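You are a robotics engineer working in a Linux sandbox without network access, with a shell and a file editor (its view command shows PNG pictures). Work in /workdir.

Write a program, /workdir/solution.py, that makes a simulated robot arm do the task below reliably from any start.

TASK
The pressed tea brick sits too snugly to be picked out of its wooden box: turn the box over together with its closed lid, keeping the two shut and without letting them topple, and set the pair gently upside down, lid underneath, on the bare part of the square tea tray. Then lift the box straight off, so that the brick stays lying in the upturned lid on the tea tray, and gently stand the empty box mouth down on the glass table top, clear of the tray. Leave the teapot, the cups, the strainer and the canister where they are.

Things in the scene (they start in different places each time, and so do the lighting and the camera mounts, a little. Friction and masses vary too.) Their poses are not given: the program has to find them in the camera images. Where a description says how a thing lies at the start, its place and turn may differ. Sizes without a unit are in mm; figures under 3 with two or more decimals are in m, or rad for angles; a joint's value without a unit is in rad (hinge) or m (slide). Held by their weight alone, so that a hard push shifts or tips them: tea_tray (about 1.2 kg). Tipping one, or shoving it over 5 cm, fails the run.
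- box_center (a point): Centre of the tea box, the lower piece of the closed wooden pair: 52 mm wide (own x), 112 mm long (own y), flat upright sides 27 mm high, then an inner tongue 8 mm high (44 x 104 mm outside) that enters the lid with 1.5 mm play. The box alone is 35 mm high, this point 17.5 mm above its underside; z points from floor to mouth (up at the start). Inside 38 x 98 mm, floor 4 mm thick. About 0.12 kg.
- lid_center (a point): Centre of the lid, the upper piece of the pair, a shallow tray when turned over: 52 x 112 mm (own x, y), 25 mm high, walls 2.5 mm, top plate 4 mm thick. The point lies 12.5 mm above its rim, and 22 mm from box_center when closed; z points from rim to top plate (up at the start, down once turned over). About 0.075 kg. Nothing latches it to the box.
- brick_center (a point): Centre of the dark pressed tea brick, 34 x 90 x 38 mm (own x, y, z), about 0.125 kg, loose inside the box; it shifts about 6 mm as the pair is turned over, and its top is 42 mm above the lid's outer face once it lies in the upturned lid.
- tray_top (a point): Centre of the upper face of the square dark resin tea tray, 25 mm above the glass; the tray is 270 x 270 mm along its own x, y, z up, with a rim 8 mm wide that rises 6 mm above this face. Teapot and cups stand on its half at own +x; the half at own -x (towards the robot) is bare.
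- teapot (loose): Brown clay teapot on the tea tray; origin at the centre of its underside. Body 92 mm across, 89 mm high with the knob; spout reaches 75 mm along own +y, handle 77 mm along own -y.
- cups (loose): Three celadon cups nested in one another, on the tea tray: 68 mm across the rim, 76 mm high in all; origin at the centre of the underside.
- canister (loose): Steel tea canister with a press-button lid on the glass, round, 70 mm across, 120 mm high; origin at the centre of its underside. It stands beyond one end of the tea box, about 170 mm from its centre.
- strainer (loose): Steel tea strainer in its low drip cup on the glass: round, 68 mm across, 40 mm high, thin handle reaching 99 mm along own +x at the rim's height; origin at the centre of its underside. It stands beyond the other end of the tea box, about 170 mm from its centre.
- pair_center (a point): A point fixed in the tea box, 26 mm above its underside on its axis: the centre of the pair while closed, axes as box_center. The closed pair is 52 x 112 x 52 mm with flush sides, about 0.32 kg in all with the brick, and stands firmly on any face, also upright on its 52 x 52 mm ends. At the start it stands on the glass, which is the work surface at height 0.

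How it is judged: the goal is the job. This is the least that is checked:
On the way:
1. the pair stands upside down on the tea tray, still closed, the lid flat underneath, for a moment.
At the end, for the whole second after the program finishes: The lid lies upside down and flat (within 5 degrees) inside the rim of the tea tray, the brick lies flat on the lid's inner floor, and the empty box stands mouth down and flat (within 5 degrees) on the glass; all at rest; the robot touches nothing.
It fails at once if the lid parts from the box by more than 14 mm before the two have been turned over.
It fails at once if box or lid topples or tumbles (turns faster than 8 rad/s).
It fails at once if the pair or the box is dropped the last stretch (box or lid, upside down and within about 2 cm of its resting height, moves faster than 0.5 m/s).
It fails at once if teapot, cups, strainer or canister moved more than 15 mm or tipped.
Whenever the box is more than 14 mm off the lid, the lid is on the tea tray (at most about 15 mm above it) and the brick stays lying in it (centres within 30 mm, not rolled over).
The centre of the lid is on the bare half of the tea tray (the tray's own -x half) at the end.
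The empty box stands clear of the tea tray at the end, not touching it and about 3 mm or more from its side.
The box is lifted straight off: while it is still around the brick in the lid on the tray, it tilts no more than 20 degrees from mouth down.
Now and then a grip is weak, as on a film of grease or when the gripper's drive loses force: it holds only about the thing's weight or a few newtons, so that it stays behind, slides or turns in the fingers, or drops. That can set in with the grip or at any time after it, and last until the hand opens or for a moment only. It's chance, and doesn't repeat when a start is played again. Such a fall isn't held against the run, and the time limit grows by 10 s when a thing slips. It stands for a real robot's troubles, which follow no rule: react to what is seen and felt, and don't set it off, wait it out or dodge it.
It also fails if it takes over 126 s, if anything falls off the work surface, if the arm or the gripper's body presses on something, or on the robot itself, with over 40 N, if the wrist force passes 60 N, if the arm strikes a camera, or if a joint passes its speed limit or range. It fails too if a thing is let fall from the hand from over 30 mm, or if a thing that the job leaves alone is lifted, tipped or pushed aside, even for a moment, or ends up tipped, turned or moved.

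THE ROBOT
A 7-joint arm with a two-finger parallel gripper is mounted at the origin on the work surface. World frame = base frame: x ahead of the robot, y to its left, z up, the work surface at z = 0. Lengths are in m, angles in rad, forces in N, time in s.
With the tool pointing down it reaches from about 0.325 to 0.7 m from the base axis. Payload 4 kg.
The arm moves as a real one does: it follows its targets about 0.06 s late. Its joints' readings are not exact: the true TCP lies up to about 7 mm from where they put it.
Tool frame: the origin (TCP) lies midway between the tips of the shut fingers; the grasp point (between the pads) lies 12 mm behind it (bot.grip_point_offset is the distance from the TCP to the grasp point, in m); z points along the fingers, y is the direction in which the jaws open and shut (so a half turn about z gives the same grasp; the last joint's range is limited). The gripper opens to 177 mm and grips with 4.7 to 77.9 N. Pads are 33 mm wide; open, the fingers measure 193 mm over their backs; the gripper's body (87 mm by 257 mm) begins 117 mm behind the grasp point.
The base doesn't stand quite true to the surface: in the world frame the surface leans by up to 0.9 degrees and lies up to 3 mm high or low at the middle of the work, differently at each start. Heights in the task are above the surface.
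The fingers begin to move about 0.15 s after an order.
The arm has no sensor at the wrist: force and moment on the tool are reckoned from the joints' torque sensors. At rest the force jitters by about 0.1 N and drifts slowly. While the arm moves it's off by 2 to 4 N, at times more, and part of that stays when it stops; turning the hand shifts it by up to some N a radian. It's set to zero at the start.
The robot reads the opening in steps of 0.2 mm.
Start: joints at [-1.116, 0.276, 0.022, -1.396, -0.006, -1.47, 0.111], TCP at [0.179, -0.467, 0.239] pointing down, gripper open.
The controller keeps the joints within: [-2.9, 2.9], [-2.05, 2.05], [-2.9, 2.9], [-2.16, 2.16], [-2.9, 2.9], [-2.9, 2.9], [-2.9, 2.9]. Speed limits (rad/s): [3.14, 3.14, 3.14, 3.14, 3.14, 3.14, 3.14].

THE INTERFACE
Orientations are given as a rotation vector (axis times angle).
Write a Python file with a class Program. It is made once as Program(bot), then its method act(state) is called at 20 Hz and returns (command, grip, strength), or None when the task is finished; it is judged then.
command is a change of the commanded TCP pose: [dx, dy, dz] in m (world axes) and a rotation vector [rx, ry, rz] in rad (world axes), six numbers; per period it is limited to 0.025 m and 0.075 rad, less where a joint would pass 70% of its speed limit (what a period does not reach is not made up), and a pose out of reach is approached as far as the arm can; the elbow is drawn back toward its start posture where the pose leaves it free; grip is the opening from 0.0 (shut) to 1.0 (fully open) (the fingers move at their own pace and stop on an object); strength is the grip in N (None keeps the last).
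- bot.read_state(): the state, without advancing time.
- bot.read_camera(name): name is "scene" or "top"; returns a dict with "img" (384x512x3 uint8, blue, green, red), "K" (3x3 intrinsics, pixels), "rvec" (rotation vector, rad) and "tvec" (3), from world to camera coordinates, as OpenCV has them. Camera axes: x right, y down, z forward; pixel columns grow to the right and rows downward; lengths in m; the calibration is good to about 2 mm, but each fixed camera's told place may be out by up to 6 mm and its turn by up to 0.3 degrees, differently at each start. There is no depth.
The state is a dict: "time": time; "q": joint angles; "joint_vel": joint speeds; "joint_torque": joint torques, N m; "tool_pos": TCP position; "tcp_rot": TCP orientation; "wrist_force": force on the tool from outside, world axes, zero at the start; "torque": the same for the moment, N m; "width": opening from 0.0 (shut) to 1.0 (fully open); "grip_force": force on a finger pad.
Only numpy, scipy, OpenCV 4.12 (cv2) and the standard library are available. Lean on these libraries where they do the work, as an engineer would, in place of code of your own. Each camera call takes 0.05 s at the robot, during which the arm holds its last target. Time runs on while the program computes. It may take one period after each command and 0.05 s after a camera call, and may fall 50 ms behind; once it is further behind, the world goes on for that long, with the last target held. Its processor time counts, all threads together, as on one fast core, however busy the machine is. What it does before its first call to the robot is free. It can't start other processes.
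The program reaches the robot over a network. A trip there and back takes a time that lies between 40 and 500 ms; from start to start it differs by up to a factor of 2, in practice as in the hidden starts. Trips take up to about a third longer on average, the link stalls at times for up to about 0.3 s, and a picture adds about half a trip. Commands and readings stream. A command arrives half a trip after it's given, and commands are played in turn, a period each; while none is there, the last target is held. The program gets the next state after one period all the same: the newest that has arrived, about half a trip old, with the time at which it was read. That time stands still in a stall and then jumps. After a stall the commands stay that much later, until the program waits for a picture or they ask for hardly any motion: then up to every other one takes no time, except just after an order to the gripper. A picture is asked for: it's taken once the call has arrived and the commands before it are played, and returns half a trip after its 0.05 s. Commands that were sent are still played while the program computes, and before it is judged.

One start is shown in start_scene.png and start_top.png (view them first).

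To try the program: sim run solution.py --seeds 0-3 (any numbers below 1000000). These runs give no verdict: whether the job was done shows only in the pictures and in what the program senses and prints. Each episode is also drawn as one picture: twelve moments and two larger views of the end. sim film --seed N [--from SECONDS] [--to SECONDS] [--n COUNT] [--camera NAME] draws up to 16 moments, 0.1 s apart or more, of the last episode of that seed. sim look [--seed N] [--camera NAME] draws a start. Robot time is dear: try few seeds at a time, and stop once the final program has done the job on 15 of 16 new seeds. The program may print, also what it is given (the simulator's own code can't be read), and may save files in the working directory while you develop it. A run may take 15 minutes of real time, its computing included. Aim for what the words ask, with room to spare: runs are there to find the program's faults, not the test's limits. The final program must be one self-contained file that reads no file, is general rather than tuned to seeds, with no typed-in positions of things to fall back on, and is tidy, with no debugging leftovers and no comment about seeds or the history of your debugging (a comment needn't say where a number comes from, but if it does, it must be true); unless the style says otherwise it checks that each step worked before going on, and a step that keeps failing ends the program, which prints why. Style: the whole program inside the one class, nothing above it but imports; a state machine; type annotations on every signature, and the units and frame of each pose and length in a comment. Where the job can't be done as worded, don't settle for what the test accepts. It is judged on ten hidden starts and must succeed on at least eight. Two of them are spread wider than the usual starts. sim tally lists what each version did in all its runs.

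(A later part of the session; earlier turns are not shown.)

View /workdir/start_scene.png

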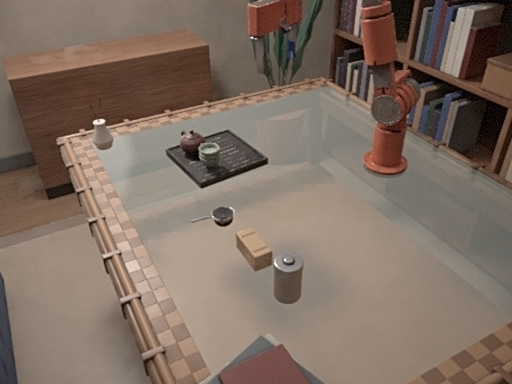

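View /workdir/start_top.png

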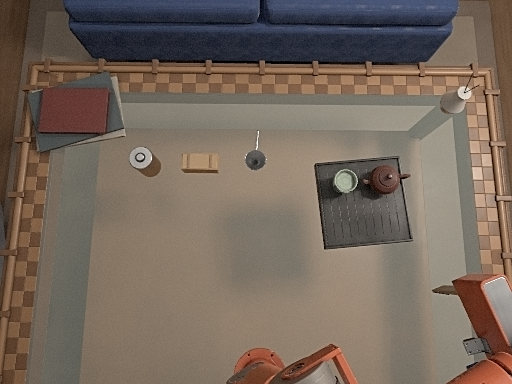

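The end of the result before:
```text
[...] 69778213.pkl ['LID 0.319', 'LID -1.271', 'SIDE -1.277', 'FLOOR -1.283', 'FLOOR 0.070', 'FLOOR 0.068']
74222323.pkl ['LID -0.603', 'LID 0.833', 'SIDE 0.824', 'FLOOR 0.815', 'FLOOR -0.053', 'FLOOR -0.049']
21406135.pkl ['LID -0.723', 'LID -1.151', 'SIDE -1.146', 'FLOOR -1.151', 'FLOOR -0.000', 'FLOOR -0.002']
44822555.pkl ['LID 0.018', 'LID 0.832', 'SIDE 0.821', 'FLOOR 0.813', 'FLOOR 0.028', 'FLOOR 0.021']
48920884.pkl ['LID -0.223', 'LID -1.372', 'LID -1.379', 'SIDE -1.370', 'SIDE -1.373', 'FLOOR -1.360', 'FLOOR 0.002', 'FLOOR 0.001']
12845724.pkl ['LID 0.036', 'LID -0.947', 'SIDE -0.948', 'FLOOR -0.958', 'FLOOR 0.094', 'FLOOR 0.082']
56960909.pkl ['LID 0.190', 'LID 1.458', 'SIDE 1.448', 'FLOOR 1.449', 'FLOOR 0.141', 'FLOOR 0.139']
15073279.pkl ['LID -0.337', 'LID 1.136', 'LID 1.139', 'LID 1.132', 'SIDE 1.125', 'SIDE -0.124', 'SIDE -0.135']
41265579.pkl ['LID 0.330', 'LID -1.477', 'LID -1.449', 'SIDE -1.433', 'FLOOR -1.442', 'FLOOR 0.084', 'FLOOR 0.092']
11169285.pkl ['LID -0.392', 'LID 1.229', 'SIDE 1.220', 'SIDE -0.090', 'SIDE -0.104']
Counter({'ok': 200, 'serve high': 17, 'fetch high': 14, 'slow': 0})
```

```bash
cd /workdir && wc -l solution.py && sed -n 1,480p solution.py
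```

```bash
cd /workdir && sed -n '480,$p' solution.py
```

```text
975 solution.py
from __future__ import annotations

from collections import Counter
from collections.abc import Generator
from dataclasses import dataclass, replace
from enum import Enum, auto
from itertools import combinations, product
from typing import Any

import cv2
import numpy as np
from scipy.ndimage import map_coordinates, uniform_filter1d
from scipy.optimize import least_squares
from scipy.spatial.transform import Rotation
from scipy.special import expit


class Program:
    """Turns a closed tea box over, sets it on the tea tray and lifts the box off the brick.

    The pair is fetched to a free spot on the glass, rolled over its long axis in two quarter
    turns, carried onto the tray and uncovered. After every handling the top camera shows where
    the wood lies and which face is up; that picks the next state, so a slip leads to a retry.

    Lengths are in m, angles in rad, forces in N, times in s. Frames:
      world  the robot's base frame.
      table  world x and y, with z measured from the glass, whose world height is found by touch.
      tool   origin at the TCP, z along the fingers, y along the jaws' travel.
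    A pose is [x, y, z, yaw, tilt] of the TCP. Yaw is the heading of the tool's x axis; tilt
    leans the hand from upright toward that heading. A place is [x, y, heading of own x], world.
    """

    Command = tuple[np.ndarray, float, float]
    Steps = Generator[Command, None, Any]

    # Things: sizes along own x, y, z and heights, m.
    PAIR = np.array([0.052, 0.112, 0.052])
    BOX = np.array([0.052, 0.112, 0.035])
    TRAY = np.array([0.270, 0.270, 0.031])
    TRAY_FACE = 0.025  # table z of the tray's upper face
    TRAY_RIM = 0.008  # width of its rim
    LID_HEIGHT = 0.025
    BRICK_TOP = 0.042  # above the upturned lid's outer face
    # The lid's two dark bands and the box's dark floor panel: own y, half x, half y.
    MARKS = ((-0.034, 0.021, 0.004), (0.034, 0.021, 0.004), (0.0, 0.019, 0.049))
    TALL = 0.120  # table z that teapot, cups, canister and strainer stay below
    NEIGHBOUR_DISTANCE = 0.170  # from the pair's centre to canister and strainer, roughly

    # Robot, m.
    PERIOD = 0.05  # s
    FULL_OPENING = 0.177
    PAD_HALF_WIDTH = 0.0165
    SHOULDER = np.array([0.0, 0.0, 0.234])  # world
    UPPER_ARM, FOREARM, HAND = 0.449, 0.375, 0.389  # shoulder - elbow - wrist - TCP
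    REACH = (0.408, 0.805)  # usable distance from shoulder to wrist

    # Handling, m unless noted.
    HOVER = 0.165  # table z of the TCP on free moves
    JAW_PLAY = 0.060  # open jaws are this much wider than the thing
    SQUEEZE = 0.015  # closed jaws are sent this much narrower than the thing
    SKIM = 0.010  # gap between a carried thing and the glass
    MARGIN = 0.020  # sideways gap kept around other things
    TURN_TILT = np.pi / 4  # rad, hand's lean before and after a quarter turn
    FIRM_GRIP = 40.0  # N, clamps box and lid alike
    LIGHT_GRIP = 15.0  # N, lets the load slide before it can press hard on anything
    CONTACT_FORCE = 6.5  # N
    FREE_SPEED, LOADED_SPEED, NEAR_SPEED = 0.40, 0.16, 0.10  # m/s
    FREE_TURN_RATE, LOADED_TURN_RATE = 1.25, 0.85  # rad/s
    MAX_TRIES = 6  # per state

    # Plan view: a grid over the glass, rows along world x, columns along world y, m.
    CELL = 0.004
    GRID = np.stack(np.meshgrid(np.arange(0.10, 0.84, CELL), np.arange(-0.64, 0.64, CELL),
                                indexing="ij"), axis=-1)
    SQUARE = np.array([[-1.0, -1.0], [1.0, -1.0], [1.0, 1.0], [-1.0, 1.0]])

    class Phase(Enum):
        SURVEY = auto()  # find everything and choose where to work
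        FETCH = auto()  # carry the pair to the turning spot
        TURN = auto()  # roll it a quarter turn
        SERVE = auto()  # carry it, upside down, onto the tray
        UNCOVER = auto()  # lift the box off and stand it on the glass
        INSPECT = auto()  # look at the result and choose the next state
        DONE = auto()

    class Face(Enum):
        LID = "lid up"
        SIDE = "on its side"
        FLOOR = "upside down"

    class Slip(Exception):
        """The hand does not hold the thing; the step can be tried again."""

    class Failure(Exception):
        """The job cannot go on."""

    @dataclass
    class View:
        """A picture and its colour measures, each relative to the glass."""
        image: np.ndarray  # smoothed blue, green, red
        projection: np.ndarray  # 3 x 4, table frame (m) to pixels
        eye: np.ndarray  # camera position, table frame, m
        light: np.ndarray  # log brightness
        yellow: np.ndarray  # log green / blue
        red: np.ndarray  # log red / green
        wood: np.ndarray  # 0 to 1

    @dataclass
    class Block:
        """The closed pair or the empty box, long axis level."""
        place: np.ndarray  # [x, y, heading], world, m and rad
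        size: np.ndarray  # across, along, up, m
        base: float  # table z of its underside, m
        face: Program.Face

    @dataclass
    class Grasp:
        """How the hand takes a block."""
        pose: np.ndarray  # table frame, m and rad
        span: float  # thickness between the pads, m
        support: float  # table z of the surface that the fingertips find by touch, m

    def __init__(self, bot: Any) -> None:
        self.bot = bot
        self.state: dict[str, Any] = {}
        self.pose = np.zeros(5)  # last commanded pose, world
        self.opening = self.FULL_OPENING  # commanded, m
        self.strength = self.FIRM_GRIP  # commanded, N
        self.span = 0.0  # thickness of what is being handled, m
        self.holding = False
        self.insecure = False  # the grip has weakened or the load has dragged since it was taken
        self.free_force = 0.0  # upward wrist force that was read with nothing touched, world, N
        self.touches: list[np.ndarray] = []  # points of the glass that were touched, world, m
        self.bias = np.zeros(2)  # arm's x, y minus the top camera's, world, m
        self.released: np.ndarray | None = None  # pose at the last clean release, world
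        self.top: Program.View | None = None  # latest picture from above
        self.heights = np.zeros(self.GRID.shape[:2])  # table z of what stands on each cell, m
        self.blinds = self.heights.copy()  # the same for what can hide the pair from the side, m
        self.tray = np.zeros(3)  # place of the tray
        self.spot = np.zeros(3)  # place at which the pair is turned
        self.lid: np.ndarray | None = None  # place of the lid once uncovering has begun
        self.block: Program.Block | None = None
        self.tries: Counter[Program.Phase] = Counter()
        self.steps = self.run()

    def act(self, state: dict[str, Any]) -> Program.Command | None:
        self.state = state
        return next(self.steps, None)

    # ------------------------------------------------------------------ state machine

    def run(self) -> Program.Steps:
        """Plays the states in turn; each one returns the state that follows it."""
        handlers = {self.Phase.SURVEY: self.survey, self.Phase.FETCH: self.fetch,
                    self.Phase.TURN: self.turn, self.Phase.SERVE: self.serve,
                    self.Phase.UNCOVER: self.uncover, self.Phase.INSPECT: self.inspect}
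        phase = self.Phase.SURVEY
        try:
            while phase is not self.Phase.DONE:
                self.tries[phase] += 1
                if phase is not self.Phase.INSPECT and self.tries[phase] > self.MAX_TRIES:
                    raise self.Failure(f"still not done after {self.MAX_TRIES} tries")
                try:
                    phase = yield from handlers[phase]()
                except self.Slip as slip:
                    self.report(f"{phase.name} slipped: {slip}")
                    yield from self.release()
                    self.released = None
                    phase = self.Phase.INSPECT
            self.report("done: the brick lies in the lid on the tray, the box stands on the glass")
        except self.Failure as failure:
            self.report(f"stopped in {phase.name}: {failure}")

    def report(self, text: str) -> None:
        print(f"{self.state['time']:6.1f} s  {text}")

    def survey(self) -> Program.Steps:
        """Finds the pair, the tray and the things to avoid, and picks the turning spot."""
        tool_x = Rotation.from_rotvec(self.state["tcp_rot"]).apply([1.0, 0.0, 0.0])
        self.pose = np.r_[self.state["tool_pos"], np.arctan2(tool_x[1], tool_x[0]), 0.0]
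        self.top = self.take_view("top")
        yield self.command(self.pose)
        self.tray = self.find_tray(self.top)
        self.block = self.find_block(self.top)
        self.heights, self.blinds = self.map_heights(self.top)
        self.spot = self.choose_turning_spot()
        self.report(f"pair at {self.block.place.round(3)}, tray at {self.tray.round(3)}, "
                    f"turning spot {self.spot.round(3)}")
        return self.Phase.FETCH

    def fetch(self) -> Program.Steps:
        """Carries the pair to the turning spot, by its sides so that the jaws centre it."""
        yield from self.transfer([self.spot], 0.0, by_ends=False)
        return self.Phase.INSPECT

    def turn(self) -> Program.Steps:
        """Takes the pair by its ends, leaning one way, and sets it down leaning the other."""
        grasp = self.turning_grasp(self.block)
        glass = yield from self.pick(grasp)
        path = self.turning_path(self.block, grasp) + [0.0, 0.0, glass, 0.0, 0.0]
        rests = path[:, 2] - self.SKIM
        rests[1:-1] = np.nan
        yield from self.carry(path, rests, 0.003)
        return self.Phase.INSPECT

    def serve(self) -> Program.Steps:
        """Carries the upturned pair to the middle of the tray's bare half."""
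        yield from self.transfer(self.serving_places(), self.TRAY_FACE, by_ends=True)
        return self.Phase.INSPECT

    def uncover(self) -> Program.Steps:
        """Takes the box alone, off the lid or from where it fell, to the nearest free glass."""
        if self.block.size is self.PAIR:
            self.lid = self.block.place if self.lid is None else self.lid
            self.block = replace(self.block, size=self.BOX,
                                 base=self.TRAY_FACE + self.PAIR[2] - self.BOX[2])
        places = [np.r_[xy, self.block.place[2]] for xy in self.GRID[::5, ::5].reshape(-1, 2)
                  if np.hypot(*xy) < 0.66 and abs(xy[1]) < 0.45]
        places.sort(key=lambda place: np.linalg.norm(place - self.block.place))
        yield from self.transfer([place for place in places if self.tray_gap(place) > 0.035],
                                 0.0, by_ends=True)
        return self.Phase.INSPECT

    def inspect(self) -> Program.Steps:
        """Moves the arm out of the top camera's way and judges what the last step left."""
        yield from self.travel(self.viewing_pose())
        self.top = self.take_view("top")
        yield self.command(self.pose)
        self.block = block = self.find_block(self.top)
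        self.learn_bias(block)
        name = "pair" if block.size is self.PAIR else "box"
        self.report(f"{name} {block.face.value} at {block.place.round(3)}")

        if block.size is self.BOX:
            if self.tray_gap(block.place) < 0.012:
                return self.Phase.UNCOVER
            if not self.brick_in_lid(self.top):
                raise self.Failure("the brick is not seen lying in the lid")
            if block.face is not self.Face.FLOOR:
                raise self.Failure("the empty box has fallen over")
            return self.Phase.DONE
        if self.lid is not None:
            return self.Phase.UNCOVER
        if block.face is self.Face.FLOOR:
            return self.Phase.UNCOVER if self.on_bare_half(block.place) else self.Phase.SERVE
        at_spot = np.linalg.norm(block.place[:2] - self.spot[:2]) < 0.04
        return self.Phase.TURN if at_spot and self.can_turn(block) else self.Phase.FETCH

    # ------------------------------------------------------------------ handling

    def transfer(self, places: list[np.ndarray], base: float, by_ends: bool) -> Program.Steps:
        """Moves the block to the first usable place, where its underside is at table z base, m."""
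        grasp, goal, path = self.plan_transfer(self.block, places, base, by_ends)  # table frame
        rests = self.resting_heights(self.block, grasp, path)
        rests[-1] = goal[2]
        glass = yield from self.pick(grasp)
        far_glass, doubt = self.glass_near(goal[:2])
        glass = np.linspace(glass, far_glass, len(path))
        path[:, 2] += glass
        yield from self.glide(path[:1], self.NEAR_SPEED)
        yield from self.carry(path, rests + glass, doubt)

    def pick(self, grasp: Program.Grasp) -> Program.Steps:
        """Grips the block and lifts it a little; returns the world z of the glass there, m."""
        x, y, z, yaw, tilt = grasp.pose
        glass, doubt = self.glass_near(grasp.pose[:2])
        tips = grasp.support + self.tip_drop(tilt)  # table z of the TCP when the tips touch
        above = self.block.base + self.block.size[2] + self.tip_drop(tilt) + 0.025  # table z
        self.span, self.opening = grasp.span, grasp.span + self.JAW_PLAY
        yield from self.travel(np.array([x, y, glass + above, yaw, tilt]))
        yield from self.settle()
        self.free_force = self.state["wrist_force"][2]
        touched = yield from self.touch_down(glass + tips, doubt)
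        if touched - tips > glass + doubt + 0.012:
            raise self.Slip("the fingers met something on the way down")
        if touched - tips > glass - doubt - 0.012:
            glass = touched - tips
            self.touches.append(np.array([x, y, glass]))
        yield from self.glide([self.at_height(max(glass + z, touched + 0.002))], self.NEAR_SPEED)
        yield from self.close_jaws()
        yield from self.try_lift()
        return glass

    def try_lift(self) -> Program.Steps:
        """Lifts the load too little to part box and lid, and checks that all of it came along."""
        rest = self.pose[2]  # world z, m
        before = self.take_view("scene") if self.block.size is self.PAIR else None
        yield from self.glide([self.at_height(rest + self.SKIM)], 0.04)
        if before is None:
            yield from self.settle()
            behind = False
        else:
            yield from self.hold(0.1)
            behind = self.stayed_behind(before, self.take_view("scene"))
        yield self.command(self.pose)
        if behind or self.insecure:
            yield from self.set_down(rest, 0.001)
            raise self.Slip("the load did not rise with the hand" if behind else "the grip is weak")

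    def carry(self, path: np.ndarray, rests: np.ndarray, doubt: float) -> Program.Steps:
        """Takes the load along world poses and sets it down; sooner if the grip turns insecure.

        Rests: world z +- doubt, m, at which the load stands below each pose; NaN where it cannot.
        """
        for pose in self.timed(path, self.LOADED_SPEED, self.LOADED_TURN_RATE):
            if self.insecure:
                break
            yield self.command(pose)
        here = int(np.argmin(np.linalg.norm(path - self.pose, axis=1)))
        stop = min(np.flatnonzero(np.isfinite(rests)), key=lambda index: abs(index - here))
        if self.insecure:
            onward = np.linspace(here, stop, abs(stop - here) + 1).round().astype(int)
            yield from self.glide(path[onward], self.LOADED_SPEED, self.LOADED_TURN_RATE)
        yield from self.set_down(rests[stop], doubt)
        if stop < len(path) - 1:
            raise self.Slip("the grip gave way during the carry")

    def close_jaws(self) -> Program.Steps:
        """Closes the jaws on the block and checks their gap and force."""
        self.strength = self.FIRM_GRIP if self.block.size is self.PAIR else self.LIGHT_GRIP
        yield from self.move_jaws(self.span - self.SQUEEZE, 0.10)
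        deadline = self.state["time"] + 1.5
        while self.state["grip_force"] < 0.95 * self.strength:
            if self.state["time"] > deadline:
                raise self.Slip(f"the grip reaches only {self.state['grip_force']:.1f} N")
            yield self.command(self.pose)
        if abs(self.gap() - self.span) > 0.006:
            raise self.Slip(f"the jaws stopped at {self.gap() * 1000:.0f} mm")
        self.holding, self.insecure = True, False

    def set_down(self, expected: float, doubt: float) -> Program.Steps:
        """Lowers the load until it stands, expected at TCP world z +- doubt, m, and lets go.

        The light grip lets a load that has sagged or turned slide back flat between the pads.
        """
        yield from self.settle()
        self.strength = self.LIGHT_GRIP
        touched = yield from self.touch_down(expected, doubt)
        yield from self.glide([self.at_height(touched + 0.0005)], self.NEAR_SPEED)
        yield from self.release()
        self.released = self.pose

    def release(self) -> Program.Steps:
        """Opens the jaws wide around the block."""
        self.holding = False
        yield from self.move_jaws(self.span + self.JAW_PLAY, 0.15)
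        yield from self.hold(0.2)

    def touch_down(self, expected: float, doubt: float) -> Program.Steps:
        """Feels for a contact expected at TCP world z +- doubt, m; returns the z it was felt at.

        Readings come late, so the command may only lead the last reading by a distance that the
        arm's stiffness, which falls with reach, turns into a harmless force.
        """
        rest_force = min(self.state["wrist_force"][2], self.free_force + 3.0)
        lead = 0.016 * np.sum(self.wrists(self.pose)[0, :2] ** 2)  # m
        start = min(expected + doubt, self.pose[2])
        yield from self.glide([self.at_height(start)], self.LOADED_SPEED)
        while not self.in_contact(rest_force):
            if self.pose[2] < expected - doubt - 0.04:
                raise self.Failure("no surface was felt below the hand")
            slack = lead - (self.state["tool_pos"][2] - self.pose[2])
            yield self.command(self.at_height(self.pose[2] - np.clip(slack, 0.00003, 0.0006)))
        return float(self.state["tool_pos"][2])

    def in_contact(self, rest_force: float) -> bool:
        """Whether the load, or else the fingertips, press down; rest_force is the wrist's, N."""
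        push = self.state["wrist_force"][2] - rest_force
        if self.holding:
            return push > self.CONTACT_FORCE
        return push > 1.5 * self.CONTACT_FORCE or self.state["grip_force"] > 0.5

    def glass_near(self, xy: np.ndarray) -> tuple[float, float]:
        """World z of the glass at world xy and how far off that may be, m."""
        if not self.touches:
            return 0.0, 0.013
        distances = np.array([np.linalg.norm(point[:2] - xy) for point in self.touches])
        latest_nearest = np.flatnonzero(distances < distances.min() + 0.02)[-1]
        return self.touches[latest_nearest][2], 0.003 + 0.016 * distances[latest_nearest]

    def learn_bias(self, block: Program.Block) -> None:
        """The jaws centre what they release, which shows the camera's error along their travel."""
        if self.released is not None:
            across = self.direction(self.released[3] + np.pi / 2)
            error = across @ (self.released[:2] - block.place[:2])  # m
            if abs(error) < 0.025:
                for seen in (self.bias, self.tray, self.spot, block.place):
                    seen[:2] += error * across
        self.released = None

    # ------------------------------------------------------------------ motion

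    def command(self, pose: np.ndarray) -> Program.Command:
        """The step to a world pose. Watches the load too: raises Slip if the jaws have lost it."""
        if self.holding:
            if self.gap() < self.span - 0.008:
                raise self.Slip("the jaws have closed on nothing")
            if self.dragging():
                self.insecure, self.strength = True, self.LIGHT_GRIP
            self.insecure |= self.state["grip_force"] < 0.85 * self.strength
        turn = self.rotation(pose) * self.rotation(self.pose).inv()
        step = np.r_[pose[:3] - self.pose[:3], turn.as_rotvec()]
        self.pose = pose
        return step, min(self.opening / self.FULL_OPENING, 1.0), self.strength

    def dragging(self) -> bool:
        """Whether the load presses on something below it."""
        return self.holding and self.state["wrist_force"][2] - self.free_force > 10.0

    def gap(self) -> float:
        """Measured distance between the pads, m."""
        return self.state["width"] * self.FULL_OPENING

    def at_height(self, z: float) -> np.ndarray:
        """The commanded pose moved to world z, m."""
        return np.r_[self.pose[:2], z, self.pose[3:]]

    def hold(self, seconds: float) -> Program.Steps:
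        for _ in range(round(seconds / self.PERIOD)):
            yield self.command(self.pose)

    def move_jaws(self, opening: float, speed: float) -> Program.Steps:
        """Takes the jaws to an opening, m, at speed, m/s."""
        count = int(abs(opening - self.opening) / speed / self.PERIOD) + 2
        for self.opening in np.linspace(self.opening, opening, count)[1:]:
            yield self.command(self.pose)

    def timed(self, poses: list[np.ndarray] | np.ndarray, speed: float,
              turn_rate: float) -> np.ndarray:
        """One world pose per period through the given ones; speed in m/s, turn_rate in rad/s."""
        path = np.vstack([self.pose, poses])
        legs, wrists = np.diff(path, axis=0), self.wrists(path)
        last_joint = path[:, 3] - np.arctan2(wrists[:, 1], wrists[:, 0])  # roughly, rad
        durations = np.max([np.linalg.norm(legs[:, :3], axis=1) / speed,
                            np.linalg.norm(legs[:, 3:], axis=1) / turn_rate,
                            np.linalg.norm(np.diff(wrists, axis=0), axis=1) / 0.65,
                            np.abs(np.diff(last_joint)) / 1.4], axis=0)
        times = np.r_[0.0, np.cumsum(durations)]
        ramp = 3 if times[-1] > 0.3 else 1  # periods of easing on either side of a corner
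        ticks = np.arange(1 - ramp, np.ceil(times[-1] / self.PERIOD) + ramp + 1) * self.PERIOD
        samples = np.column_stack([np.interp(ticks, times, column) for column in path.T])
        return uniform_filter1d(samples, 2 * ramp + 1, axis=0, mode="nearest")

    def glide(self, poses: list[np.ndarray] | np.ndarray, speed: float,
              turn_rate: float = FREE_TURN_RATE) -> Program.Steps:
        """Follows world poses with rounded corners; speed in m/s, turn_rate in rad/s."""
        for pose in self.timed(poses, speed, turn_rate):
            yield self.command(pose)

    def settle(self) -> Program.Steps:
        """Waits until the arm is at the commanded pose, making up what it did not reach."""
        tolerance = np.repeat([0.0012, 0.005], 3)  # m and rad
        started = resting_since = self.state["time"]
        resting_error = np.zeros(6)
        while True:
            turn = self.rotation(self.pose) * Rotation.from_rotvec(self.state["tcp_rot"]).inv()
            error = np.r_[self.pose[:3] - self.state["tool_pos"], turn.as_rotvec()]  # world
            now = self.state["time"]
            if np.all(np.abs(error) < tolerance) or self.dragging():
                return
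            if now - started > 6.0:
                raise self.Failure("the arm does not reach its target")
            if np.any(np.abs(error - resting_error) > tolerance):
                resting_since, resting_error = now, error
            elif now - resting_since > 0.6:
                for _ in range(6):
                    yield error / 6, *self.command(self.pose)[1:]
                resting_since = self.state["time"] + 0.6
            yield self.command(self.pose)

    def travel(self, goal: np.ndarray) -> Program.Steps:
        """Takes the empty hand up, over everything and down to a world pose."""
        hover = self.glass_near(goal[:2])[0] + self.HOVER
        path = [self.at_height(max(self.pose[2], goal[2], 0.10))] if self.pose[2] < 0.10 else []
        ends = [np.r_[pose[:2] * min(1.0, 0.66 / np.hypot(*pose[:2])), max(pose[2], hover), pose[3:]]
                for pose in (self.pose, goal)]
        yield from self.glide([*path, *self.arc(*ends), goal], self.FREE_SPEED)

    # ------------------------------------------------------------------ geometry
```

```text

    @staticmethod
    def direction(heading: float) -> np.ndarray:
        return np.array([np.cos(heading), np.sin(heading)])

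    @staticmethod
    def azimuth(point: np.ndarray) -> float:
        """Heading of a world point from the robot's base, rad."""
        return float(np.arctan2(point[1], point[0]))

    @staticmethod
    def rotation(poses: np.ndarray) -> Rotation:
        """Tool to world, for one pose or rows of them."""
        flip = np.full_like(poses[..., 3], np.pi)
        return Rotation.from_euler("ZYX", np.stack([poses[..., 3], poses[..., 4], flip], axis=-1))

    @staticmethod
    def axes(heading: float) -> np.ndarray:
        """Rows: a thing's own x, y and z in the world frame."""
        return Rotation.from_euler("z", heading).as_matrix().T

    @staticmethod
    def lattice(xs: Any, ys: Any, zs: Any) -> np.ndarray:
        return np.stack(np.meshgrid(xs, ys, zs), axis=-1).reshape(-1, 3)

    @staticmethod
    def nearest_twin(heading: float, reference: float) -> float:
        """The heading or its half turn, whichever is closer to the reference, rad."""
        return reference + (heading - reference + np.pi / 2) % np.pi - np.pi / 2

    def to_own(self, place: np.ndarray, xy: np.ndarray) -> np.ndarray:
        """World xy points in the own frame of a thing at place, m."""
        return (xy - place[:2]) @ self.axes(place[2])[:2, :2].T

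    def corners(self, place: np.ndarray, size: np.ndarray, base: float) -> np.ndarray:
        """Corners of a cuboid whose underside is at table z base; table frame, m."""
        own = self.lattice([-0.5, 0.5], [-0.5, 0.5], [0.0, 1.0]) * size
        return own @ self.axes(place[2]) + [place[0], place[1], base]

    def tip_drop(self, tilt: float) -> float:
        """How far the fingers' lowest corner is below the TCP, m."""
        return self.PAD_HALF_WIDTH * abs(np.sin(tilt))

    def arc(self, start: np.ndarray, end: np.ndarray, via: float | None = None) -> np.ndarray:
        """Poses around the base from start to end, most of the way at radius via, m, if given."""
        radii = np.array([np.hypot(*start[:2]), np.hypot(*end[:2])])
        azimuths = np.array([self.azimuth(start), self.azimuth(end)])
        if via is not None:
            radii = np.insert(radii, 1, [via, via])
            azimuths = np.interp([0.0, 0.15, 0.85, 1.0], [0, 1], azimuths)
        way = np.r_[0.0, np.cumsum(np.hypot(np.diff(radii), radii[1:] * np.diff(azimuths)) + 1e-6)]
        poses = np.linspace(start, end, 41)
        along = np.linspace(0.0, way[-1], len(poses))
        poses[:, :2] = (np.interp(along, way, radii)
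                        * self.direction(np.interp(along, way, azimuths))).T
        return poses

    def wrists(self, poses: np.ndarray) -> np.ndarray:
        """Wrist centres for one or more poses, in the poses' frame, m."""
        poses = np.atleast_2d(poses)
        return poses[:, :3] - self.rotation(poses).apply([0.0, 0.0, self.HAND])

    def reachable(self, poses: np.ndarray) -> bool:
        distance = np.linalg.norm(self.wrists(poses) - self.SHOULDER, axis=1)
        return bool(self.REACH[0] < distance.min() and distance.max() < self.REACH[1])

    def hand_points(self, opening: float) -> np.ndarray:
        """Points on the fingers, the body and its camera (on either side); tool frame, m."""
        sides = np.outer([-1, 1], [opening / 2, opening / 2 + 0.010]).ravel()
        fingers = self.lattice([-self.PAD_HALF_WIDTH, self.PAD_HALF_WIDTH], sides,
                               np.linspace(0.0, -0.10, 6))
        body = self.lattice([-0.044, 0.0, 0.044], np.linspace(-0.129, 0.129, 11),
                            [-0.122, -0.16, -0.20])
        camera = self.lattice([-0.10, -0.07, 0.07, 0.10], [-0.02, 0.02], [-0.15, -0.20])
        return np.vstack([fingers, body, camera])

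    def placed(self, poses: np.ndarray, points: np.ndarray) -> np.ndarray:
        """Tool-frame points for each of the poses, in the poses' frame, m."""
        poses = np.atleast_2d(poses)
        return points @ self.rotation(poses).inv().as_matrix() + poses[:, None, :3]

    def ground(self, points: np.ndarray, heights: np.ndarray) -> np.ndarray:
        """Table z of what stands below world points according to a height map, m."""
        cells = (points[..., :2] - self.bias - self.GRID[0, 0]) / self.CELL
        return map_coordinates(heights, np.moveaxis(cells, -1, 0), order=0, mode="nearest")

    def hand_is_free(self, poses: np.ndarray, span: float, heights: np.ndarray) -> bool:
        """Whether the open hand can stand at table poses, not counting the tray's bare half."""
        points = self.placed(poses, self.hand_points(span + self.JAW_PLAY))
        ground = self.ground(points, heights)
        return self.reachable(poses) and bool(np.all((points[..., 2] > ground)
                                                     | (ground <= self.TRAY[2])))

    # ------------------------------------------------------------------ planning

    def tray_gap(self, place: np.ndarray) -> float:
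        """Gap between the tray's side and a block at place, negative if they overlap, m."""
        own = self.to_own(self.tray, self.corners(place, self.PAIR, 0.0)[:, :2])
        return float(max(*own.min(axis=0), *-own.max(axis=0)) - self.TRAY[0] / 2)

    def on_bare_half(self, place: np.ndarray) -> bool:
        """Whether a block at place stands well inside the rim, centred on the bare half."""
        own = self.to_own(self.tray, self.corners(place, self.PAIR, 0.0)[:, :2])
        return bool(np.abs(own).max() < self.TRAY[0] / 2 - self.TRAY_RIM - 0.005
                    and own[:, 0].mean() < -0.025)

    def serving_places(self) -> list[np.ndarray]:
        """The middle of the tray's bare half, then places beside it; long axis along own y."""
        inset = (self.TRAY[0] / 2 - self.TRAY_RIM) / 2  # m
        own = [[-inset, 0.0, 0.0], [0.015 - inset, 0.02, 0.0], [0.015 - inset, -0.02, 0.0]]
        return list(self.tray + own @ self.axes(self.tray[2]))

    def surface_under(self, points: np.ndarray) -> float:
        """Table z of the highest of glass, tray face and tray rim at or near world points, m."""
        inside = self.TRAY[0] / 2 - np.abs(self.to_own(self.tray, points[:, :2])).max(axis=1)
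        if inside.min() > self.TRAY_RIM + 0.008:
            return self.TRAY_FACE
        return self.TRAY[2] if inside.max() > -0.008 else 0.0

    def with_lid(self) -> np.ndarray:
        """The height map with the lid and brick on it, once they have been left on the tray."""
        if self.lid is None:
            return self.heights
        own = self.to_own(self.lid, self.GRID + self.bias)
        covered = np.all(np.abs(own) < self.PAIR[:2] / 2 + 0.008, axis=-1)
        return np.maximum(self.heights, covered * (self.TRAY_FACE + self.BRICK_TOP))

    def make_grasp(self, block: Program.Block, yaw: float, tilt: float, span: float,
                   clearance: float) -> Program.Grasp:
        """Aims the fingers at the block's middle, tips a clearance, m, above its underside."""
        rise = clearance + self.tip_drop(tilt)  # TCP above the underside, m
        xy = block.place[:2] - self.direction(yaw) * np.tan(tilt) * (block.size[2] / 2 - rise)
        pose = np.r_[xy, block.base + rise, yaw, tilt]
        tips = self.lattice([-self.PAD_HALF_WIDTH, self.PAD_HALF_WIDTH],
                            np.array([-0.5, 0.5]) * (span + self.JAW_PLAY + 0.01), [0.0])
        return self.Grasp(pose, span, self.surface_under(self.placed(pose, tips)[0]))

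    def choose_yaw(self, heading: float, xy: np.ndarray, current: float) -> float:
        """The heading or its half turn: close to the current yaw, within the last joint's range."""
        yaw = self.nearest_twin(heading, current)
        return yaw if abs(yaw - self.azimuth(xy)) < 1.9 else self.nearest_twin(yaw, self.azimuth(xy))

    def turning_grasp(self, block: Program.Block) -> Program.Grasp:
        """By the ends, leaning clockwise about the base, so that every turn rolls the same way."""
        yaw = self.choose_yaw(block.place[2], block.place, self.pose[3])
        tilt = -self.TURN_TILT * np.sign(np.sin(yaw - self.azimuth(block.place)))
        return self.make_grasp(block, yaw, tilt, block.size[1], 0.008)

    def turning_path(self, block: Program.Block, grasp: Program.Grasp) -> np.ndarray:
        """Table poses that roll the pair a quarter turn, its lowest edge skimming the glass."""
        half, tilt = block.size[2] / 2, grasp.pose[4]
        depth = (half - grasp.pose[2]) / np.cos(tilt)  # from the pair's centre to the TCP, m
        roll = np.linspace(0.0, np.pi / 2, 19)
        poses = np.tile(np.r_[block.place[:2], 0.0, grasp.pose[3:]], (len(roll), 1))
        poses[:, 2] = half * (np.cos(roll) + np.sin(roll)) + self.SKIM
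        poses[:, 4] = tilt - np.sign(tilt) * roll
        poses[:, :3] += self.rotation(poses).apply([0.0, 0.0, depth])
        return poses

    def can_turn(self, block: Program.Block) -> bool:
        """Whether the hand can roll the block where it lies, with the tray out of its way too."""
        grasp = self.turning_grasp(block)
        poses = self.turning_path(block, grasp)[::3] - [0.0, 0.0, self.SKIM, 0.0, 0.0]
        points = self.placed(poses, self.hand_points(grasp.span + self.JAW_PLAY))
        free = np.all(points[..., 2] > self.ground(points, self.heights))
        skew = np.cos(block.place[2] - self.azimuth(block.place))  # uses up the last joint's range
        return bool(free and abs(skew) < 0.15) and self.reachable(poses)

    def choose_turning_spot(self) -> np.ndarray:
        """A place with room to turn the pair, long axis toward the base, with short low carries."""
        def detour(place: np.ndarray) -> float:
            return sum(np.linalg.norm(place[:2] - other[:2])
                       for other in (self.block.place, self.serving_places()[0]))

        places = [np.r_[radius * self.direction(azimuth), azimuth + np.pi / 2]
                  for radius in (0.39, 0.43) for azimuth in np.radians(np.arange(-66, 67, 6))]
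        best, best_risk = None, np.inf
        for place in sorted(places, key=detour):
            if detour(place) > best_risk:
                break
            if not all(self.can_turn(replace(self.block, place=place + [*shift, 0.0]))
                       for shift in 0.015 * self.SQUARE):
                continue
            there = replace(self.block, place=place)
            risk = (self.risk(self.plan_transfer(self.block, [place], 0.0, False)[2])
                    + self.risk(self.plan_transfer(there, self.serving_places(),
                                                   self.TRAY_FACE, True)[2]))
            if risk < best_risk:
                best, best_risk = place, risk
        if best is None:
            raise self.Failure("there is no room on the glass to turn the pair")
        return best

    @staticmethod
    def risk(path: np.ndarray) -> float:
        """Length of a carry along table poses, m, its high stretches counted several times."""
        lengths = np.linalg.norm(np.diff(path[:, :3], axis=0), axis=1)
        return float(lengths @ (1 + (path[1:, 2] / 0.06) ** 2))

    def plan_transfer(self, block: Program.Block, places: list[np.ndarray], base: float,
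                      by_ends: bool) -> tuple[Program.Grasp, np.ndarray, np.ndarray]:
        """Grasp, final table pose and carrying path to the first usable one of the places."""
        on_lid = block.size is self.BOX and block.base > self.TRAY[2]
        clearance = 0.005 if block.size is self.PAIR else 0.014  # tips above the underside, m
        heights = self.heights if on_lid else self.with_lid()
        for ends in (by_ends, not by_ends):
            yaw = self.choose_yaw(block.place[2] + (0.0 if ends else np.pi / 2), block.place,
                                  self.pose[3])
            for tilt in (0.0, 0.15, -0.15, 0.3, -0.3):
                grasp = self.make_grasp(block, yaw, tilt, block.size[int(ends)], clearance)
                if (grasp.support > block.base + 0.008
                        or not self.hand_is_free(grasp.pose, grasp.span, heights)):
                    continue
                for place in places:
                    if base == 0.0 and self.ground(self.corners(place, block.size, 0.0),
                                                   heights).any():
                        continue
                    end_yaw = self.choose_yaw(place[2] + yaw - block.place[2], place, yaw)
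                    end = self.make_grasp(replace(block, place=place, base=base), end_yaw, tilt,
                                          grasp.span, clearance)
                    if end.support == base and self.hand_is_free(end.pose, end.span, heights):
                        return grasp, end.pose, self.carrying_path(block, grasp, end.pose)
        raise self.Failure("no grasp is free and within reach")

    def load_points(self, block: Program.Block, grasp: Program.Grasp) -> np.ndarray:
        """Points on the underside of the held block; tool frame, m."""
        own = self.lattice(np.linspace(-0.5, 0.5, 3), np.linspace(-0.5, 0.5, 6), [0.0]) * block.size
        underside = own @ self.axes(block.place[2]) + [*block.place[:2], block.base]
        return self.rotation(grasp.pose).inv().apply(underside - grasp.pose[:3])

    def resting_heights(self, block: Program.Block, grasp: Program.Grasp,
                        path: np.ndarray) -> np.ndarray:
        """Table z of the TCP with the block on the glass below each pose, m; NaN if not free."""
        poses = path.copy()
        poses[:, 2] = grasp.pose[2] - block.base
        points = self.placed(poses, np.vstack([self.load_points(block, grasp),
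                                               self.hand_points(grasp.span + self.JAW_PLAY)]))
        ground = self.ground(points, self.with_lid())
        return np.where(np.all((ground == 0) | (points[..., 2] > ground), axis=1),
                        poses[:, 2], np.nan)

    def carrying_path(self, block: Program.Block, grasp: Program.Grasp,
                      goal: np.ndarray) -> np.ndarray:
        """Table poses from above the grasp to above the goal, as low as the things below allow."""
        load, hand = self.load_points(block, grasp), self.hand_points(grasp.span)
        points = np.vstack([load, hand[hand[:, 2] > -0.13]])
        sag = 0.024 if block.size is self.PAIR else 0.013  # room for sliding in the jaws, m
        room = np.r_[np.full(len(load), sag), np.full(len(points) - len(load), 0.005)]
        heights = self.with_lid()
        paths = []
        for via, yawing in product((None, 0.377), ([0.0, 1.0], [0.0, 0.3], [0.7, 1.0])):
            poses = self.arc(grasp.pose, goal, via)
            poses[:, 3] = np.interp(np.linspace(0, 1, len(poses)), yawing, poses[[0, -1], 3])
            moved = self.placed(poses, points)
            ground = self.ground(moved, heights)
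            lowest = poses[:, 2] + np.max(np.where(ground > 0, ground + room, self.SKIM)
< truncated lines 257-259 >
....0)  # m
            poses[:, 2] = np.max(lowest - 0.8 * apart, axis=1)  # ramps up to what is needed
            paths.append(poses)
        return min(paths, key=lambda poses: (not self.reachable(poses), round(self.risk(poses), 2)))

    def viewing_pose(self) -> np.ndarray:
        """The nearest world pose at hover height in which the arm hides nothing of interest."""
        patches = [(self.pose[:2], 0.18 if self.released is None else 0.08)]  # centre, radius, m
        if self.lid is not None:
            patches.append((self.lid[:2], 0.08))
        pose = self.at_height(self.glass_near(self.pose[:2])[0] + self.HOVER)
        if self.lid is None and np.linalg.norm(pose[:2] - self.spot[:2]) < 0.04:
            pose[3:] = self.turning_grasp(replace(self.block, place=self.spot)).pose[3:]
        else:
            pose[4] = 0.0
        radius = np.clip(np.hypot(*pose[:2]), 0.39, 0.50)
        for swing in sorted(np.radians(np.arange(-120, 121, 4)), key=abs):
            azimuth = self.azimuth(pose) + swing
            swung = np.r_[radius * self.direction(azimuth), pose[2], pose[3] + swing, pose[4]]
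            if abs(azimuth) < 1.4 and not any(self.hides(swung, *patch) for patch in patches):
                return swung
        raise self.Failure("the arm cannot get out of the camera's way")

    def hides(self, pose: np.ndarray, xy: np.ndarray, radius: float) -> bool:
        """Whether the arm at a world pose hides from the top camera a radius, m, around world xy."""
        wrist = self.wrists(pose)[0]
        span = wrist - self.SHOULDER
        length = np.linalg.norm(span)
        bend = np.arccos(np.clip((self.UPPER_ARM ** 2 + length ** 2 - self.FOREARM ** 2)
                                 / (2 * self.UPPER_ARM * length), -1.0, 1.0))
        hinge = np.r_[self.direction(self.azimuth(wrist) - np.pi / 2), 0.0]
        elbow = self.SHOULDER + Rotation.from_rotvec(bend * hinge).apply(
            span * self.UPPER_ARM / length)
        arm = np.vstack([np.linspace(self.SHOULDER, elbow, 8), np.linspace(elbow, wrist, 8)])
        hand = self.placed(pose, self.hand_points(self.opening))[0]
        points = np.vstack([arm, hand])
        radii = np.r_[np.full(len(arm), 0.115), np.full(len(hand), 0.005)]  # m
        share = points[:, 2:] / self.top.eye[2]
        sight = xy + share * (self.top.eye[:2] - xy)  # line of sight at each point's height
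        return bool(np.any(np.linalg.norm(points[:, :2] - sight, axis=1)
                           < radii + radius * (1 - share[:, 0])))

    # ------------------------------------------------------------------ perception

    def take_view(self, camera: str) -> Program.View:
        shot = self.bot.read_camera(camera)
        turn = Rotation.from_rotvec(np.ravel(shot["rvec"])).as_matrix()
        shift = np.ravel(shot["tvec"])
        image = cv2.GaussianBlur(shot["img"].astype(np.float32), (0, 0), 0.6)
        blue, green, red = cv2.split(np.log(image + 12))
        measures = [(blue + green + red) / 3, green - blue, red - green]
        view = self.View(image, shot["K"] @ np.c_[turn, shift], -turn.T @ shift, *measures, blue)
        for measure in measures:
            measure -= np.median(self.plan_view(view, measure, 0.0)[::3, ::3])
        view.wood = (np.clip((view.yellow - 0.02) / 0.12, 0, 1)
                     * np.clip((0.38 - view.red) / 0.08, 0, 1))
        return view

    @staticmethod
    def pixels(view: Program.View, points: np.ndarray) -> np.ndarray:
        """Column and row of table points, m, as the camera's own calibration has them."""
        rays = points @ view.projection[:, :3].T + view.projection[:, 3]
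        return rays[..., :2] / rays[..., 2:]

    def plan_view(self, view: Program.View, measure: np.ndarray, z: float) -> np.ndarray:
        """A measure resampled on the grid at table z, m."""
        x, y = self.GRID[0, 0]
        to_pixels = view.projection @ [[0, self.CELL, x], [self.CELL, 0, y], [0, 0, z], [0, 0, 1]]
        return cv2.warpPerspective(measure, to_pixels, self.GRID.shape[1::-1],
                                   flags=cv2.INTER_LINEAR | cv2.WARP_INVERSE_MAP)

    def outline(self, view: Program.View, corners: np.ndarray, grow: int) -> np.ndarray:
        """Image mask of the solid with these table corners, m, grown by some pixels."""
        hull = cv2.convexHull(np.round(self.pixels(view, corners)).astype(np.int32))
        mask = cv2.fillConvexPoly(np.zeros(view.light.shape, np.uint8), hull, 1)
        return cv2.dilate(mask, np.ones((2 * grow + 1, 2 * grow + 1), np.uint8))

    def match_rectangle(self, plan: np.ndarray, size: np.ndarray,
                        headings: np.ndarray) -> tuple[np.ndarray, float]:
        """Place at which a rectangle stands out most from its surroundings, and by how much."""
        reach = int(np.hypot(*size[:2]) / 2 / self.CELL) + 6
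        offsets = np.moveaxis(np.mgrid[-reach:reach + 1, -reach:reach + 1], 0, -1) * self.CELL
        best, best_score = np.zeros(3), -np.inf
        for heading in headings:
            own = self.to_own(np.array([0.0, 0.0, heading]), offsets)
            outside = np.max(np.abs(own) - size[:2] / 2, axis=-1)  # m
            core, ring = outside < 0, (outside > 0.006) & (outside < 0.02)
            kernel = (core / core.sum() - ring / ring.sum()).astype(np.float32)
            scores = cv2.filter2D(plan, -1, kernel, borderType=cv2.BORDER_REPLICATE)
            _, score, _, (column, row) = cv2.minMaxLoc(scores)
            if score > best_score:
                best, best_score = np.r_[self.GRID[row, column], heading], score
        return best, best_score

    def coverage(self, view: Program.View, quad: np.ndarray, pixels: np.ndarray) -> np.ndarray:
        """Share of each pixel that a table-frame quadrilateral, m, covers."""
        vertices = self.pixels(view, quad)
        edges = np.roll(vertices, -1, axis=0) - vertices
        normals = edges[:, ::-1] * [1, -1] / np.linalg.norm(edges, axis=1, keepdims=True)
        normals *= np.sign(np.sum((vertices.mean(axis=0) - vertices) * normals))
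        inside = expit((pixels @ normals.T - np.sum(vertices * normals, axis=1)) / 0.3)
        return np.clip(inside[:, :2] + inside[:, 2:] - 1, 0, 1).prod(axis=1)

    def fit_cuboid(self, view: Program.View, place: np.ndarray, size: np.ndarray,
                   base: float) -> np.ndarray:
        """Refines a block's place by matching a shaded cuboid, underside at table z base, m."""
        rows, columns = np.nonzero(self.outline(view, self.corners(place, size, base), 4))
        pixels = np.c_[columns, rows].astype(float)
        slopes = np.c_[np.ones(len(pixels)), (pixels - pixels.mean(axis=0)) / 20]
        colours = view.image[rows, columns] @ [[1 / 3, -2, 0], [1 / 3, 2, -2], [1 / 3, 0, 2]]
        side_x, side_y = np.sign(self.to_own(place, view.eye[:2]))
        u, v = self.SQUARE.T
        top = np.c_[u, v, np.ones(4)]
        faces = [face * size / 2 for face in  # own frame, m
                 (top, np.c_[np.full(4, side_x), u, v], np.c_[u, np.full(4, side_y), v])]
        marks = [top * [dx, dy, size[2] / 2] + [0.0, y, 0.0] for y, dx, dy in self.MARKS]

        def mismatch(guess: np.ndarray) -> np.ndarray:
            axes, centre = self.axes(guess[2]), [guess[0], guess[1], base + size[2] / 2]
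            shares = [self.coverage(view, quad @ axes + centre, pixels) for quad in faces + marks]
            background = 1 - sum(shares[:len(faces)])
            design = np.column_stack([shares[0][:, None] * slopes, *shares[1:],
                                      background[:, None] * slopes])
            shades = np.linalg.solve(design.T @ design + 1e-3 * np.eye(design.shape[1]),
                                     design.T @ colours)
            return (design @ shades - colours).ravel()

        return least_squares(mismatch, place, x_scale=[0.001, 0.001, 0.02], loss="soft_l1",
                             f_scale=6, xtol=1e-4, ftol=1e-4, max_nfev=15).x

    def read_face(self, view: Program.View, place: np.ndarray, z: float) -> Program.Face:
        """Which face lies on top at table z, m, from contrasts too fine for shadows to mimic.

        The lid has two dark bands, the box's floor a light frame, and a side shows the seam.
        """
        def light(xs: Any, ys: Any) -> np.ndarray:
            """Log brightness at own xs (columns) and ys (rows), given in mm."""
            points = self.lattice(xs, ys, [0.0]) / 1000 @ self.axes(place[2]) + [*place[:2], z]
            samples = map_coordinates(view.light, self.pixels(view, points).T[::-1], order=1)
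            return samples.reshape(len(ys), len(xs))

        across, along = np.arange(-14, 15, 2), np.arange(-44, 45, 2)  # own frame, mm
        bands = min(light(across, end * np.array([25, 34, 43])).mean(axis=1) @ [0.5, -1.0, 0.5]
                    for end in (-1, 1))
        frame = np.mean([np.median(step) for side in (-1, 1) for step in (
            light([side * 22.5], along) - light([side * 13], along),
            light(across, [side * 52.5]) - light(across, [side * 43]))])
        profile = light(np.arange(-12, 13), along).mean(axis=0)
        seam = np.max((profile[:-14] + profile[14:]) / 2 - profile[7:-7])
        if bands > 0.075:
            return self.Face.LID
        return self.Face.FLOOR if frame - seam > 0.045 else self.Face.SIDE

    def find_block(self, view: Program.View) -> Program.Block:
        """The pair, or the box once it has left the lid, and the face that it shows on top."""
        place, score = self.match_rectangle(self.plan_view(view, view.wood, 0.045), self.PAIR,
                                            np.radians(np.arange(-90, 90, 10)))
        if score < 0.5:
            raise self.Failure("the wooden box is not in sight")
        apart = self.lid is not None and np.linalg.norm(
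            place[:2] + self.bias - self.lid[:2]) > 0.028
        size = self.BOX if apart else self.PAIR
        on_tray = np.abs(self.to_own(self.tray, place[:2] + self.bias)).max() < self.TRAY[0] / 2
        base = self.TRAY_FACE if on_tray else 0.0
        place[:2] += (view.eye[:2] - place[:2]) * (base + 0.75 * size[2] - 0.045) / view.eye[2]
        for _ in range(2):
            place = self.fit_cuboid(view, place, size, base)
        face = self.read_face(view, place, base + size[2])
        return self.Block(place + [*self.bias, 0.0], size, base, face)

    def find_tray(self, view: Program.View) -> np.ndarray:
        """Place of the tray, its own +x toward the half that holds teapot and cups."""
        dark = np.clip((-view.light - 0.1) / 0.4, 0, 1)
        plan = self.plan_view(view, dark, self.TRAY_FACE)
        place, _ = self.match_rectangle(plan, self.TRAY, np.radians(np.arange(-45, 45, 6)))
        place, score = self.match_rectangle(plan, self.TRAY, place[2] + np.radians(np.arange(-3, 4)))
        if score < 0.35:
            raise self.Failure("the tea tray is not in sight")
        own = self.to_own(place, self.GRID)
        inside = np.abs(own).max(axis=-1) < 0.115
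        hues = np.stack([self.plan_view(view, hue, 0.07)[inside] for hue in (view.yellow, view.red)])
        coloured = np.linalg.norm(hues - np.median(hues, axis=1, keepdims=True), axis=0) > 0.07
        if coloured.mean() < 0.05:
            raise self.Failure("teapot and cups are not seen on the tray")
        quarters = np.round(self.azimuth(own[inside][coloured].mean(axis=0)) / (np.pi / 2))
        return place + [0.0, 0.0, quarters * np.pi / 2]

    def map_heights(self, view: Program.View) -> tuple[np.ndarray, np.ndarray]:
        """Table z on each grid cell, m: of all that is to be avoided, and of the tall things."""
        own = self.to_own(self.tray, self.GRID)
        heights = self.TRAY[2] * (np.abs(own).max(axis=-1) < self.TRAY[0] / 2)
        tea_set = np.all(np.abs(own - [0.075, 0.0]) < [0.065, 0.155], axis=-1)  # with the spout

        edges = np.hypot(cv2.Sobel(view.light, -1, 1, 0), cv2.Sobel(view.light, -1, 0, 1)) > 0.45
        edges &= self.outline(view, self.corners(self.tray, self.TRAY, 0.0), 3) == 0
        own = self.to_own(self.block.place, self.GRID)
        seen = ((self.plan_view(view, edges.astype(np.float32), 0.0) > 0.5)
                & (np.linalg.norm(own, axis=-1) > 0.09))
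        warm = self.plan_view(view, view.wood, 0.0)  # the canister's side mirrors warm colours
        strainer, canister = sorted(
            (np.linalg.norm(own - [0.0, end * self.NEIGHBOUR_DISTANCE], axis=-1) for end in (-1, 1)),
            key=lambda distance: warm[distance < 0.055].sum())
        tall = self.TALL * (tea_set | seen & (canister < 0.12))
        heights = np.max([heights, tall, self.TALL * (seen & (strainer < 0.12))], axis=0)

        width = 2 * round(self.MARGIN / self.CELL) + 1
        margin = cv2.getStructuringElement(cv2.MORPH_ELLIPSE, (width, width))
        return cv2.dilate(heights, margin), cv2.dilate(tall, margin)

    def stayed_behind(self, before: Program.View, after: Program.View) -> bool:
        """Whether the pair's lower edge is seen not to have followed the first small lift.

        False also when the edge is hidden; the pad force and the next inspection then have to tell.
        """
        corners = self.corners(self.block.place, self.PAIR, self.block.base)
        region = self.outline(before, corners, 7)
        edge = np.vstack([np.linspace(a, b, 25) for a, b in combinations(corners[::2], 2)])
        sight = np.linspace(edge, before.eye, 150)[:30]  # table frame, m
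        hidden = np.any(self.ground(sight, self.blinds) > sight[..., 2] + 0.001, axis=0)
        for column in self.pixels(before, edge[hidden])[:, 0].astype(int):
            region[:, column - 2:column + 4] = 0
        lowest = []  # of the wood in each column, pixels from the picture's foot
        for view in (before, after):
            wood = cv2.resize(view.wood * region, None, fx=1, fy=4) > 0.5
            lowest.append(np.where(wood.sum(axis=0) > 24, np.argmax(wood[::-1], axis=0) / 4, np.nan))
        rises = (lowest[1] - lowest[0])[np.isfinite(lowest[1] - lowest[0])]
        rows = self.pixels(before, corners[0] + np.outer([0, 1], [0.0, 0.0, self.SKIM]))[:, 1]
        return len(rises) >= 8 and np.percentile(rises, 70) < 0.4 * (rows[0] - rows[1])

    def brick_in_lid(self, view: Program.View) -> bool:
        """Whether the dark brick is seen where the lid was left, with wood around it."""
        place = self.lid - [*self.bias, 0.0]
        brick = self.outline(view, self.corners(place, np.array([0.022, 0.075, 0.0]),
                                                self.TRAY_FACE + self.BRICK_TOP), 0) > 0
        lid = self.outline(view, self.corners(place, np.r_[self.PAIR[:2], self.LID_HEIGHT],
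                                              self.TRAY_FACE), 0) > 0
        frame = np.percentile(view.yellow[lid & ~brick], 70) - np.median(view.yellow[brick])
        return view.wood[brick].mean() < 0.3 and frame > 0.04
```

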